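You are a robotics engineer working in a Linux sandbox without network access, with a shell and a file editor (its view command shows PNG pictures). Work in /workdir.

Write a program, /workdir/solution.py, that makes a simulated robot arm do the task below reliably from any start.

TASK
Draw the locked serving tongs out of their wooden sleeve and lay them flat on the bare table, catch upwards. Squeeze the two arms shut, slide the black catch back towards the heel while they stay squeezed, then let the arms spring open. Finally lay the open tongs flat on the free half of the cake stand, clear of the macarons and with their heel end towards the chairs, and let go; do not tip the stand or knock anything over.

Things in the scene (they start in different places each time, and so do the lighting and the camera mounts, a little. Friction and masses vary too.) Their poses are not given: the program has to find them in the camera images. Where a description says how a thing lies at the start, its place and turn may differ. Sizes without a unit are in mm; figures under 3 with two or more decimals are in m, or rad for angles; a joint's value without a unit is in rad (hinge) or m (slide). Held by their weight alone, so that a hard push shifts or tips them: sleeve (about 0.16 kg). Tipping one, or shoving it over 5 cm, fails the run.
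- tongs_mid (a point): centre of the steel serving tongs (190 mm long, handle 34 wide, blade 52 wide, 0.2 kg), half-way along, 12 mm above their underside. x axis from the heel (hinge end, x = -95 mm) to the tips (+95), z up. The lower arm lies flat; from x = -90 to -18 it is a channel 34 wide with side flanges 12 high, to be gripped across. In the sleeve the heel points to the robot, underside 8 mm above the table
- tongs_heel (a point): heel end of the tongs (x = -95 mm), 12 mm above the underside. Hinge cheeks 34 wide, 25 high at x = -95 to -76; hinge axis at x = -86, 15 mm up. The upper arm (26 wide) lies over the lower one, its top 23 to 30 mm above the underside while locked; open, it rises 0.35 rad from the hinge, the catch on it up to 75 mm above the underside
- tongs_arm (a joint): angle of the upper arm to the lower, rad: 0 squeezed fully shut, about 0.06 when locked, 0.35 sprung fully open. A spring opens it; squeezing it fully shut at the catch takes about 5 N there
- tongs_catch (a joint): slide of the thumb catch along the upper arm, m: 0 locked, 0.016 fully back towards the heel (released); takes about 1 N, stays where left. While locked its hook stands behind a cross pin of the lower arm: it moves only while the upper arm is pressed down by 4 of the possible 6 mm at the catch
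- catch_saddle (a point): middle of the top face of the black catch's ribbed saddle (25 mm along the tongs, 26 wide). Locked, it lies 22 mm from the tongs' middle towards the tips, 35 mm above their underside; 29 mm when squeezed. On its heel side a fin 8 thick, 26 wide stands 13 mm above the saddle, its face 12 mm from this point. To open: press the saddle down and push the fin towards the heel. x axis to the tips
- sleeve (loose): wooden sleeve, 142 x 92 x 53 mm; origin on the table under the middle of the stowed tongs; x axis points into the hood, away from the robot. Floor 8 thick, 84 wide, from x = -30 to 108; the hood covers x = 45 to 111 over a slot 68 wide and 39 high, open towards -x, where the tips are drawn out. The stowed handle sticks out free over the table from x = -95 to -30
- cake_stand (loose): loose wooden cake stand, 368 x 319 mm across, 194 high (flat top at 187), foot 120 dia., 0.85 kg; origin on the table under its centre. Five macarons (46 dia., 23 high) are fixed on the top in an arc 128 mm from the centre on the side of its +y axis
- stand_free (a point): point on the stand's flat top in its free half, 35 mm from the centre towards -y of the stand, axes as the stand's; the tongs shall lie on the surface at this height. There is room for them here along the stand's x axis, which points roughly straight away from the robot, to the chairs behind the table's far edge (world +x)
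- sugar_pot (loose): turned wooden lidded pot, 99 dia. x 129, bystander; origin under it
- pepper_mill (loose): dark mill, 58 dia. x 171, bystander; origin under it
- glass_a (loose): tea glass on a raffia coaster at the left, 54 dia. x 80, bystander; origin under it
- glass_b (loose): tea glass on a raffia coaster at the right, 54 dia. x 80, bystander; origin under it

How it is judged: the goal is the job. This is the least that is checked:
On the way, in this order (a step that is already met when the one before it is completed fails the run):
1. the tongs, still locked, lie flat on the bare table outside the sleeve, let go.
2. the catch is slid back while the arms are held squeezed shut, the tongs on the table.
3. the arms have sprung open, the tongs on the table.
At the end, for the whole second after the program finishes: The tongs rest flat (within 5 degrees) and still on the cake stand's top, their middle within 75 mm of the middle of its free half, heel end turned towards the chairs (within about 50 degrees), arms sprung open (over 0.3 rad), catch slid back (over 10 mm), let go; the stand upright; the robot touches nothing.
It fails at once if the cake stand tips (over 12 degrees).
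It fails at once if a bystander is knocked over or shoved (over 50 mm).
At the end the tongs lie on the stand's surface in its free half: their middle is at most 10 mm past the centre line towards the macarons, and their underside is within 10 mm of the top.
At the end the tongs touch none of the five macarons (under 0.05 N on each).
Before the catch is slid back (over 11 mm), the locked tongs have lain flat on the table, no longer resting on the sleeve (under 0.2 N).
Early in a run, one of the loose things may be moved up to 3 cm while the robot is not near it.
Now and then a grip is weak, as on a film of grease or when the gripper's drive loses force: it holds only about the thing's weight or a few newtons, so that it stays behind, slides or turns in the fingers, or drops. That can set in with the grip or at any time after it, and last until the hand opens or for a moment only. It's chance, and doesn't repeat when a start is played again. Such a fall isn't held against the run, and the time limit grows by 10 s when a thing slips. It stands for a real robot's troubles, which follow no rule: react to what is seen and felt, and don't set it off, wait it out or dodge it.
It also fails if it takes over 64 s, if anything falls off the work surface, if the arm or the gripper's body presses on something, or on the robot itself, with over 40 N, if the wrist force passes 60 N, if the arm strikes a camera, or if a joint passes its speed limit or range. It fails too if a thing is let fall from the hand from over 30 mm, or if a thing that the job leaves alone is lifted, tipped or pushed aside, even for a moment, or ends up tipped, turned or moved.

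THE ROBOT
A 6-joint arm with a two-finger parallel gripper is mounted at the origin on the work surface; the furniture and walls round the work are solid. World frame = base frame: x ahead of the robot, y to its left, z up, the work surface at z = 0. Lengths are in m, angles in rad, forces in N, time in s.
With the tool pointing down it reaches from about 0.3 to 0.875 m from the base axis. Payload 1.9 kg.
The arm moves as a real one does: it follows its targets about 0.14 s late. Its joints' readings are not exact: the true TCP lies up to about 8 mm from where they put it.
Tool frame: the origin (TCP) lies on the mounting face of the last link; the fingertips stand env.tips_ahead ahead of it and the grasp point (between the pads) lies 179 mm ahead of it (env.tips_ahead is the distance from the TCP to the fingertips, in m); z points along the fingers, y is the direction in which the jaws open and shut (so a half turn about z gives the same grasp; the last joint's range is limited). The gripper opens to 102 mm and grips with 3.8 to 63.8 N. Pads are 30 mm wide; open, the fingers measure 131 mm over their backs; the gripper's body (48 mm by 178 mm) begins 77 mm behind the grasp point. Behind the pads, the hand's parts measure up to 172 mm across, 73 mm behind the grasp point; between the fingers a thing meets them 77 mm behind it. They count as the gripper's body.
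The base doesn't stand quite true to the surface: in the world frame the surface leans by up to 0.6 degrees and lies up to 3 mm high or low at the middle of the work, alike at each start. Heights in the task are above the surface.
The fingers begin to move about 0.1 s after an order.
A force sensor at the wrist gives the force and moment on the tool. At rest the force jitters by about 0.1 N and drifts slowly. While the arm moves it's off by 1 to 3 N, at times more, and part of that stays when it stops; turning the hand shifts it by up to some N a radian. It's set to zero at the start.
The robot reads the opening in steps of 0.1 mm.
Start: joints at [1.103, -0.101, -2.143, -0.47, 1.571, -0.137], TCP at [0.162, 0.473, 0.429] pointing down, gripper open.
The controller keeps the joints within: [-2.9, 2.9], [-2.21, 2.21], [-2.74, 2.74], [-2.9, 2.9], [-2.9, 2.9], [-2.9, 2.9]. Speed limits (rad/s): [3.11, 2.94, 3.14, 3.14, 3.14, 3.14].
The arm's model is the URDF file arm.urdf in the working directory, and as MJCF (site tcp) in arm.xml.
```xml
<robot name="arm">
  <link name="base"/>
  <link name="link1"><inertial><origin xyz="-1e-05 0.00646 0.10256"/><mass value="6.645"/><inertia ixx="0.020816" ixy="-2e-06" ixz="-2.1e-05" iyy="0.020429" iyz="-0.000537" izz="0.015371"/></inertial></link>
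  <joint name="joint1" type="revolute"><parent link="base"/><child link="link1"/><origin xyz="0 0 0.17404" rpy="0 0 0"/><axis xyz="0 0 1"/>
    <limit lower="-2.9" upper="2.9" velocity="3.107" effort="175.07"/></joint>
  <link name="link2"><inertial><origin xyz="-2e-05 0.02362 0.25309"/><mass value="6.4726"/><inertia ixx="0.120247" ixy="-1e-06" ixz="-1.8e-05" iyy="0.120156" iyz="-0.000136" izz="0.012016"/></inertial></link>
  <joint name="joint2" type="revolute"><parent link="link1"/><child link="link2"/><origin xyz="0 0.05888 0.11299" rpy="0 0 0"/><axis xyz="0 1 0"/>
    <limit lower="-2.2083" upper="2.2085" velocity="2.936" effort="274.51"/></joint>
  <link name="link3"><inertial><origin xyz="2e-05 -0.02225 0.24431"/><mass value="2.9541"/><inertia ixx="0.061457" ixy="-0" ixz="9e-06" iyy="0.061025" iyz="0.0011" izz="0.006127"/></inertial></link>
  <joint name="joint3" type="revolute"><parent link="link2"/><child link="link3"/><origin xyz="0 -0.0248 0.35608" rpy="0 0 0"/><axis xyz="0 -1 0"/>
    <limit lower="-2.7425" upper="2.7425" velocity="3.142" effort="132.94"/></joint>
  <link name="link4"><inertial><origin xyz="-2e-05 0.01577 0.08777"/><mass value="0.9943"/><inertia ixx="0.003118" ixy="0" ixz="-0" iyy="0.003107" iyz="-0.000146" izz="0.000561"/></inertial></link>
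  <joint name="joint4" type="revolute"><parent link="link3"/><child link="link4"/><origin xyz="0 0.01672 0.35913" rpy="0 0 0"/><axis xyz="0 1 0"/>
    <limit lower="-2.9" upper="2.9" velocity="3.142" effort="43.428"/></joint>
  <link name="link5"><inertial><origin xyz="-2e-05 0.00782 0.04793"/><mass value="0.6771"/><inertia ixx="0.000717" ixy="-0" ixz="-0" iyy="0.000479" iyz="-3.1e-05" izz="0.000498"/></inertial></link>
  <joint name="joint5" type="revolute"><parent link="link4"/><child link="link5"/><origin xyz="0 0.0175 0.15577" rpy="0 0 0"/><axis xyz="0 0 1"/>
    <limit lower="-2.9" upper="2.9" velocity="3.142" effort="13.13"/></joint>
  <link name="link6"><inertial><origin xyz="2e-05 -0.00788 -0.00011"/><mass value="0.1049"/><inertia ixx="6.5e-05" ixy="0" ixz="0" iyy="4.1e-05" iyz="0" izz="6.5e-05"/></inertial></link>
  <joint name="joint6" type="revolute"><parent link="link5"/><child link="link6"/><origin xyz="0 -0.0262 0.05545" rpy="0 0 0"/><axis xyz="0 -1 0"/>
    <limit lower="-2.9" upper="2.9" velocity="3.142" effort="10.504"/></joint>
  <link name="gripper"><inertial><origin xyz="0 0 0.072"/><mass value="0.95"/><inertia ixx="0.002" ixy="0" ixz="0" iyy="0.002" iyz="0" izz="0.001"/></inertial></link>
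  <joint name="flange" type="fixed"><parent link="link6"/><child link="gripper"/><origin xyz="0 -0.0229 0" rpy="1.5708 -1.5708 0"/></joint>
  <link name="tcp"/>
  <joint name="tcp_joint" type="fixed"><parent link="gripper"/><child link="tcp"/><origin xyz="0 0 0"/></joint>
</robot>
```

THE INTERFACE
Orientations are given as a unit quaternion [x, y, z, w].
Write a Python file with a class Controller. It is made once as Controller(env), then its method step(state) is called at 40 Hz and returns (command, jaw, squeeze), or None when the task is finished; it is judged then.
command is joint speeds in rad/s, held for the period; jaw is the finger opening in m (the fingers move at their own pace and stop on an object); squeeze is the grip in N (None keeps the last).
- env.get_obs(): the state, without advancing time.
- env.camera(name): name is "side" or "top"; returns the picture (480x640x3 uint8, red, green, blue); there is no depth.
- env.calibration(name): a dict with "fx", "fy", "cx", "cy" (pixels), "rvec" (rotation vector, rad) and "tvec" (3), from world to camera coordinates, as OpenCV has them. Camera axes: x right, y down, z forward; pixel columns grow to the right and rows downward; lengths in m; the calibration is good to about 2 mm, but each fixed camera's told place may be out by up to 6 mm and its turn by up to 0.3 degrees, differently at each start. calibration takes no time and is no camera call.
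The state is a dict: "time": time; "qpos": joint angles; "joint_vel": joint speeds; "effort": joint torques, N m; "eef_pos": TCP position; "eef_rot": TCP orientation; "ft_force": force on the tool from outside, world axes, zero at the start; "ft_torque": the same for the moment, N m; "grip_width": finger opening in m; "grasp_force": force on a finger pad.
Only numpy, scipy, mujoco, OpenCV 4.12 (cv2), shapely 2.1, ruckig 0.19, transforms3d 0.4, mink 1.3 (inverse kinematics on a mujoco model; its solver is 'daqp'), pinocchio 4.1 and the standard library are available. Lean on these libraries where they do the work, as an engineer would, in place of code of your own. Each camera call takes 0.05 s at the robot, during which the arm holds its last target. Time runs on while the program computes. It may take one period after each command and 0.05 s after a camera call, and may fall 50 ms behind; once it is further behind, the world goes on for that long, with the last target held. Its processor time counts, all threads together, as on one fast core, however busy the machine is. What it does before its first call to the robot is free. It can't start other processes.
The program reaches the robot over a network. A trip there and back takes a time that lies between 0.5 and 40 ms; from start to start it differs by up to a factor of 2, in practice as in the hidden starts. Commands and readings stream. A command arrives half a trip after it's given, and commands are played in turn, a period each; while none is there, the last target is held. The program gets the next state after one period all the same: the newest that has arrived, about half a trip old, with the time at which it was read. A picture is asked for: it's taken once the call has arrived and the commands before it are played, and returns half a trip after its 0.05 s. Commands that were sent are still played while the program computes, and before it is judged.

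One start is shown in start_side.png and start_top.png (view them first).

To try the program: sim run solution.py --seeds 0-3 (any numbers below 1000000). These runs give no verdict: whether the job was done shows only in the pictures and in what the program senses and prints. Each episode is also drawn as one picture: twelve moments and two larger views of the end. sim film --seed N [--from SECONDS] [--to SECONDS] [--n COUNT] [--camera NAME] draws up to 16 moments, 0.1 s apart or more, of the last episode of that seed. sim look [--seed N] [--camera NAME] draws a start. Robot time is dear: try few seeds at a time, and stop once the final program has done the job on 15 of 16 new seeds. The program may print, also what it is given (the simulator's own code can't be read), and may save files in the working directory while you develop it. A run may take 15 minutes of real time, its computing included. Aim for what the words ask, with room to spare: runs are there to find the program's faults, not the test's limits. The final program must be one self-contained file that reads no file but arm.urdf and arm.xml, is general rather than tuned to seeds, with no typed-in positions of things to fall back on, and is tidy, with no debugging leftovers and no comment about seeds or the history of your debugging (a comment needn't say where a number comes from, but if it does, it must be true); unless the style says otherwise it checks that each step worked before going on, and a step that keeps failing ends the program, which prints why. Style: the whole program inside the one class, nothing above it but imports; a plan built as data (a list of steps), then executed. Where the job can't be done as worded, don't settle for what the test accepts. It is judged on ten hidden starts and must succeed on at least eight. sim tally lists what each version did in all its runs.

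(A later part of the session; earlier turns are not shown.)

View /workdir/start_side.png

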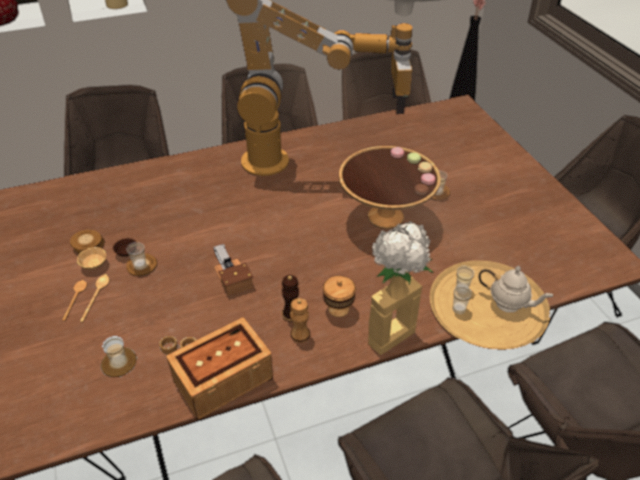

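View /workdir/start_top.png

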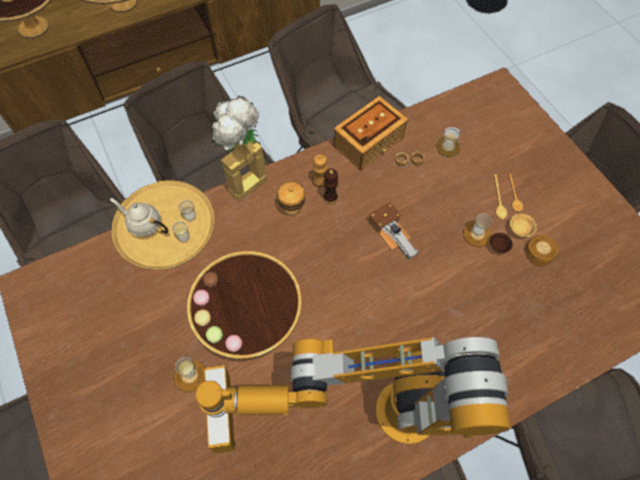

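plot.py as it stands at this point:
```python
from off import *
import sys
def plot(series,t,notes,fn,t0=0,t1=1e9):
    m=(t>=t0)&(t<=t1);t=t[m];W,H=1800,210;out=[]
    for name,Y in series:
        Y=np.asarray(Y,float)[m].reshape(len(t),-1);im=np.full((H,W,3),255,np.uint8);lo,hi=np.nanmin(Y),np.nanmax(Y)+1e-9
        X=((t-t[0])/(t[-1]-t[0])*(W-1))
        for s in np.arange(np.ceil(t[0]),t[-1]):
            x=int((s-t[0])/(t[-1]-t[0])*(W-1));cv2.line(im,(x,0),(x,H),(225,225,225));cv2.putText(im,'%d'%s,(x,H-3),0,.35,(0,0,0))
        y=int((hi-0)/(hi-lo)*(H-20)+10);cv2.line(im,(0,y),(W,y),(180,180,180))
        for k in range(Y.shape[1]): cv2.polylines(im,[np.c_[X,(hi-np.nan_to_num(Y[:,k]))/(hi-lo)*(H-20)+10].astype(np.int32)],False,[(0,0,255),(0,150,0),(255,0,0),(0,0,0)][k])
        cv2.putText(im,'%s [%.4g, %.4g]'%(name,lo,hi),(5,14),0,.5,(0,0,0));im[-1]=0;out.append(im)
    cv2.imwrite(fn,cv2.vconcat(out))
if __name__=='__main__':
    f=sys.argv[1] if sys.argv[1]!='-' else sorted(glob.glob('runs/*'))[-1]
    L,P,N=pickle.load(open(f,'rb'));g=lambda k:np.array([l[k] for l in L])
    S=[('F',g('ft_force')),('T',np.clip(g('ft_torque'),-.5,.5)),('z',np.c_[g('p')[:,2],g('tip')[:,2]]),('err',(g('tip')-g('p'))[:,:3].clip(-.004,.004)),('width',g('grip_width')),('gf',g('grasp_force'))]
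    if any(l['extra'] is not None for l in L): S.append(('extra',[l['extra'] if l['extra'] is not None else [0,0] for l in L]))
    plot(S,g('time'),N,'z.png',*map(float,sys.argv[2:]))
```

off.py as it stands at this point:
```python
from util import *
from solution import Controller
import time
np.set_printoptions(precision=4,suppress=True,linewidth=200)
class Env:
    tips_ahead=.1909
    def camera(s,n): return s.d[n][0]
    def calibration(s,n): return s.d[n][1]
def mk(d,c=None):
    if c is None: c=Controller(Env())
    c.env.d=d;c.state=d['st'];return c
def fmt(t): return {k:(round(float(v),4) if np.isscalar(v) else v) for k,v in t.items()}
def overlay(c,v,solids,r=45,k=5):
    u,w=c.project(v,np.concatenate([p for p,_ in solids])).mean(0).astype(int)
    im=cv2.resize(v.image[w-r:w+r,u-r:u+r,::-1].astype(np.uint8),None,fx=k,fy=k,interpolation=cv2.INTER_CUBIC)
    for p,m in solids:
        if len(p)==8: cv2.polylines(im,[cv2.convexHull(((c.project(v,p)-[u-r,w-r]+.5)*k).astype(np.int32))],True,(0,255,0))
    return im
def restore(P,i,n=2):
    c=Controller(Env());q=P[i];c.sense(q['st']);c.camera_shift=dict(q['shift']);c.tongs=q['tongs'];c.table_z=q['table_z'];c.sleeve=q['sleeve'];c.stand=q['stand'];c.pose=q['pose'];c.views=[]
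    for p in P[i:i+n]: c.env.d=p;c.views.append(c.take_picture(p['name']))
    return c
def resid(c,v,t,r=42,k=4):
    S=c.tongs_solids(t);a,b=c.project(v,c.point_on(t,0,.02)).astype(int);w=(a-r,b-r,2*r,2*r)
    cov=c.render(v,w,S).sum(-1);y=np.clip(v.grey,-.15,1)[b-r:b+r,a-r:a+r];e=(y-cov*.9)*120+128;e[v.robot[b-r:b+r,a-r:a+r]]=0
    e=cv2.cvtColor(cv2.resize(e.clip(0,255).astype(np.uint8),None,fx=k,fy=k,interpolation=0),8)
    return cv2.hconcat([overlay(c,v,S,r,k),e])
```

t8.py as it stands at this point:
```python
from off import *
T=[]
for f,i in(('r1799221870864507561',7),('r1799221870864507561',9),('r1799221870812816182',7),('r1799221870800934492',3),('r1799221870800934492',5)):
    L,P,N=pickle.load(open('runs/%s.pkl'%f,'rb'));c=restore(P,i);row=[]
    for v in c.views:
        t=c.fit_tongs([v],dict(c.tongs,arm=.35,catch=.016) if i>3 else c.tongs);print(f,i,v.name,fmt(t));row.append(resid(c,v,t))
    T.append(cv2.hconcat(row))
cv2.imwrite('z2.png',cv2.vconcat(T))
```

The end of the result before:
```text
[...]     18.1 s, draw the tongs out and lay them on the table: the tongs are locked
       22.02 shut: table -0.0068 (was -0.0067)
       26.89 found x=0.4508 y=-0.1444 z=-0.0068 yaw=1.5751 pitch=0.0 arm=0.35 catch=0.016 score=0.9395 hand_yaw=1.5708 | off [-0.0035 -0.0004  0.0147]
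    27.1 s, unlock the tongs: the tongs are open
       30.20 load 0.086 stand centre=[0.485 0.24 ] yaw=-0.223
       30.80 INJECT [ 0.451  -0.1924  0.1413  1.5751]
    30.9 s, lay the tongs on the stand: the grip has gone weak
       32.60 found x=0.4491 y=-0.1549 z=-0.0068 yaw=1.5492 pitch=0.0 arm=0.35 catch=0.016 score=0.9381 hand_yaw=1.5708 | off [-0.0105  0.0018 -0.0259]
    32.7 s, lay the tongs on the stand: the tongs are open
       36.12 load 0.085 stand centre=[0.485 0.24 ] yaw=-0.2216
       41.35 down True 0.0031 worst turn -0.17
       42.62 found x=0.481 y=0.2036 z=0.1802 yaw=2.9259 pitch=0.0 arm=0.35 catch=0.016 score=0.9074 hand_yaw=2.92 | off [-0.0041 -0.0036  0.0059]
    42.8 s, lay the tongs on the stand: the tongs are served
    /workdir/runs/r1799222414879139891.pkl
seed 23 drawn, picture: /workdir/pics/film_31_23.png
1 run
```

```bash
cd /workdir; python plot.py runs/r1799222194278400584.pkl 11 27; cp z.png z3.png; python plot.py runs/r1799222414879139891.pkl 8.5 17; python -c "
import cv2
a=cv2.imread('z3.png');b=cv2.imread('z.png');cv2.imwrite('z.png',cv2.vconcat([a[:630],a[840:1050],b[:630]]))"; cat > t8.py <<'E'
from off import *
T=[]
for f,i in(('r1799222194278400584',1),('r1799222194278400584',3),('r1799222414879139891',1),('r1799222266246470695',1)):
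    L,P,N=pickle.load(open('runs/%s.pkl'%f,'rb'));c=restore(P,i);row=[];c.camera_shift=P[3]['shift'];print([n for n in N if 'reg' in n[1]])
    for v in c.views:
        t=c.fit_tongs([v],dict(c.tongs,z=0),stowed=True);print(f,i,v.name,fmt(t));row.append(resid(c,v,t))
    T.append(cv2.hconcat(row))
cv2.imwrite('z2.png',cv2.vconcat(T))
E
python t8.py
```

View /workdir/z.png

View /workdir/z2.png

```text
[(3.9167, 'reg top 0.82 [ 0.003  -0.0072  0.0055]'), (3.9167, 'reg side 0.96 [ 0.0029 -0.0071 -0.0041]')]
r1799222194278400584 1 top {'x': 0.6146, 'y': -0.3021, 'z': 0.0, 'yaw': -0.0003, 'pitch': 0.0, 'arm': 0.06, 'catch': 0.0, 'score': 0.942}
r1799222194278400584 1 side {'x': 0.6135, 'y': -0.3033, 'z': 0.0, 'yaw': -0.023, 'pitch': 0.0, 'arm': 0.06, 'catch': 0.0, 'score': 0.9459}
[(3.9167, 'reg top 0.82 [ 0.003  -0.0072  0.0055]'), (3.9167, 'reg side 0.96 [ 0.0029 -0.0071 -0.0041]')]
r1799222194278400584 3 top {'x': 0.6103, 'y': -0.2906, 'z': 0.0, 'yaw': -0.159, 'pitch': 0.0, 'arm': 0.06, 'catch': 0.0, 'score': 0.954}
r1799222194278400584 3 side {'x': 0.6081, 'y': -0.2905, 'z': 0.0, 'yaw': -0.1355, 'pitch': 0.0, 'arm': 0.06, 'catch': 0.0, 'score': 0.9555}
[(3.625, 'reg top 0.96 [ 0.0003 -0.0061  0.0029]'), (3.625, 'reg side 0.96 [-0.004  -0.0052  0.0038]')]
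r1799222414879139891 1 top {'x': 0.573, 'y': -0.1714, 'z': 0.0, 'yaw': -0.5146, 'pitch': 0.0, 'arm': 0.06, 'catch': 0.0, 'score': 0.9322}
r1799222414879139891 1 side {'x': 0.5657, 'y': -0.1672, 'z': 0.0, 'yaw': -0.4845, 'pitch': 0.0, 'arm': 0.06, 'catch': 0.0, 'score': 0.9267}
[(3.775, 'reg top 0.89 [0.0088 0.003  0.0032]'), (3.775, 'reg side 0.96 [-0.0035  0.0007  0.0043]')]
r1799222266246470695 1 top {'x': 0.6283, 'y': -0.2695, 'z': 0.0, 'yaw': -0.7244, 'pitch': 0.0, 'arm': 0.06, 'catch': 0.0, 'score': 0.9345}
r1799222266246470695 1 side {'x': 0.623, 'y': -0.2689, 'z': 0.0, 'yaw': -0.7046, 'pitch': 0.0, 'arm': 0.06, 'catch': 0.0, 'score': 0.9473}
```

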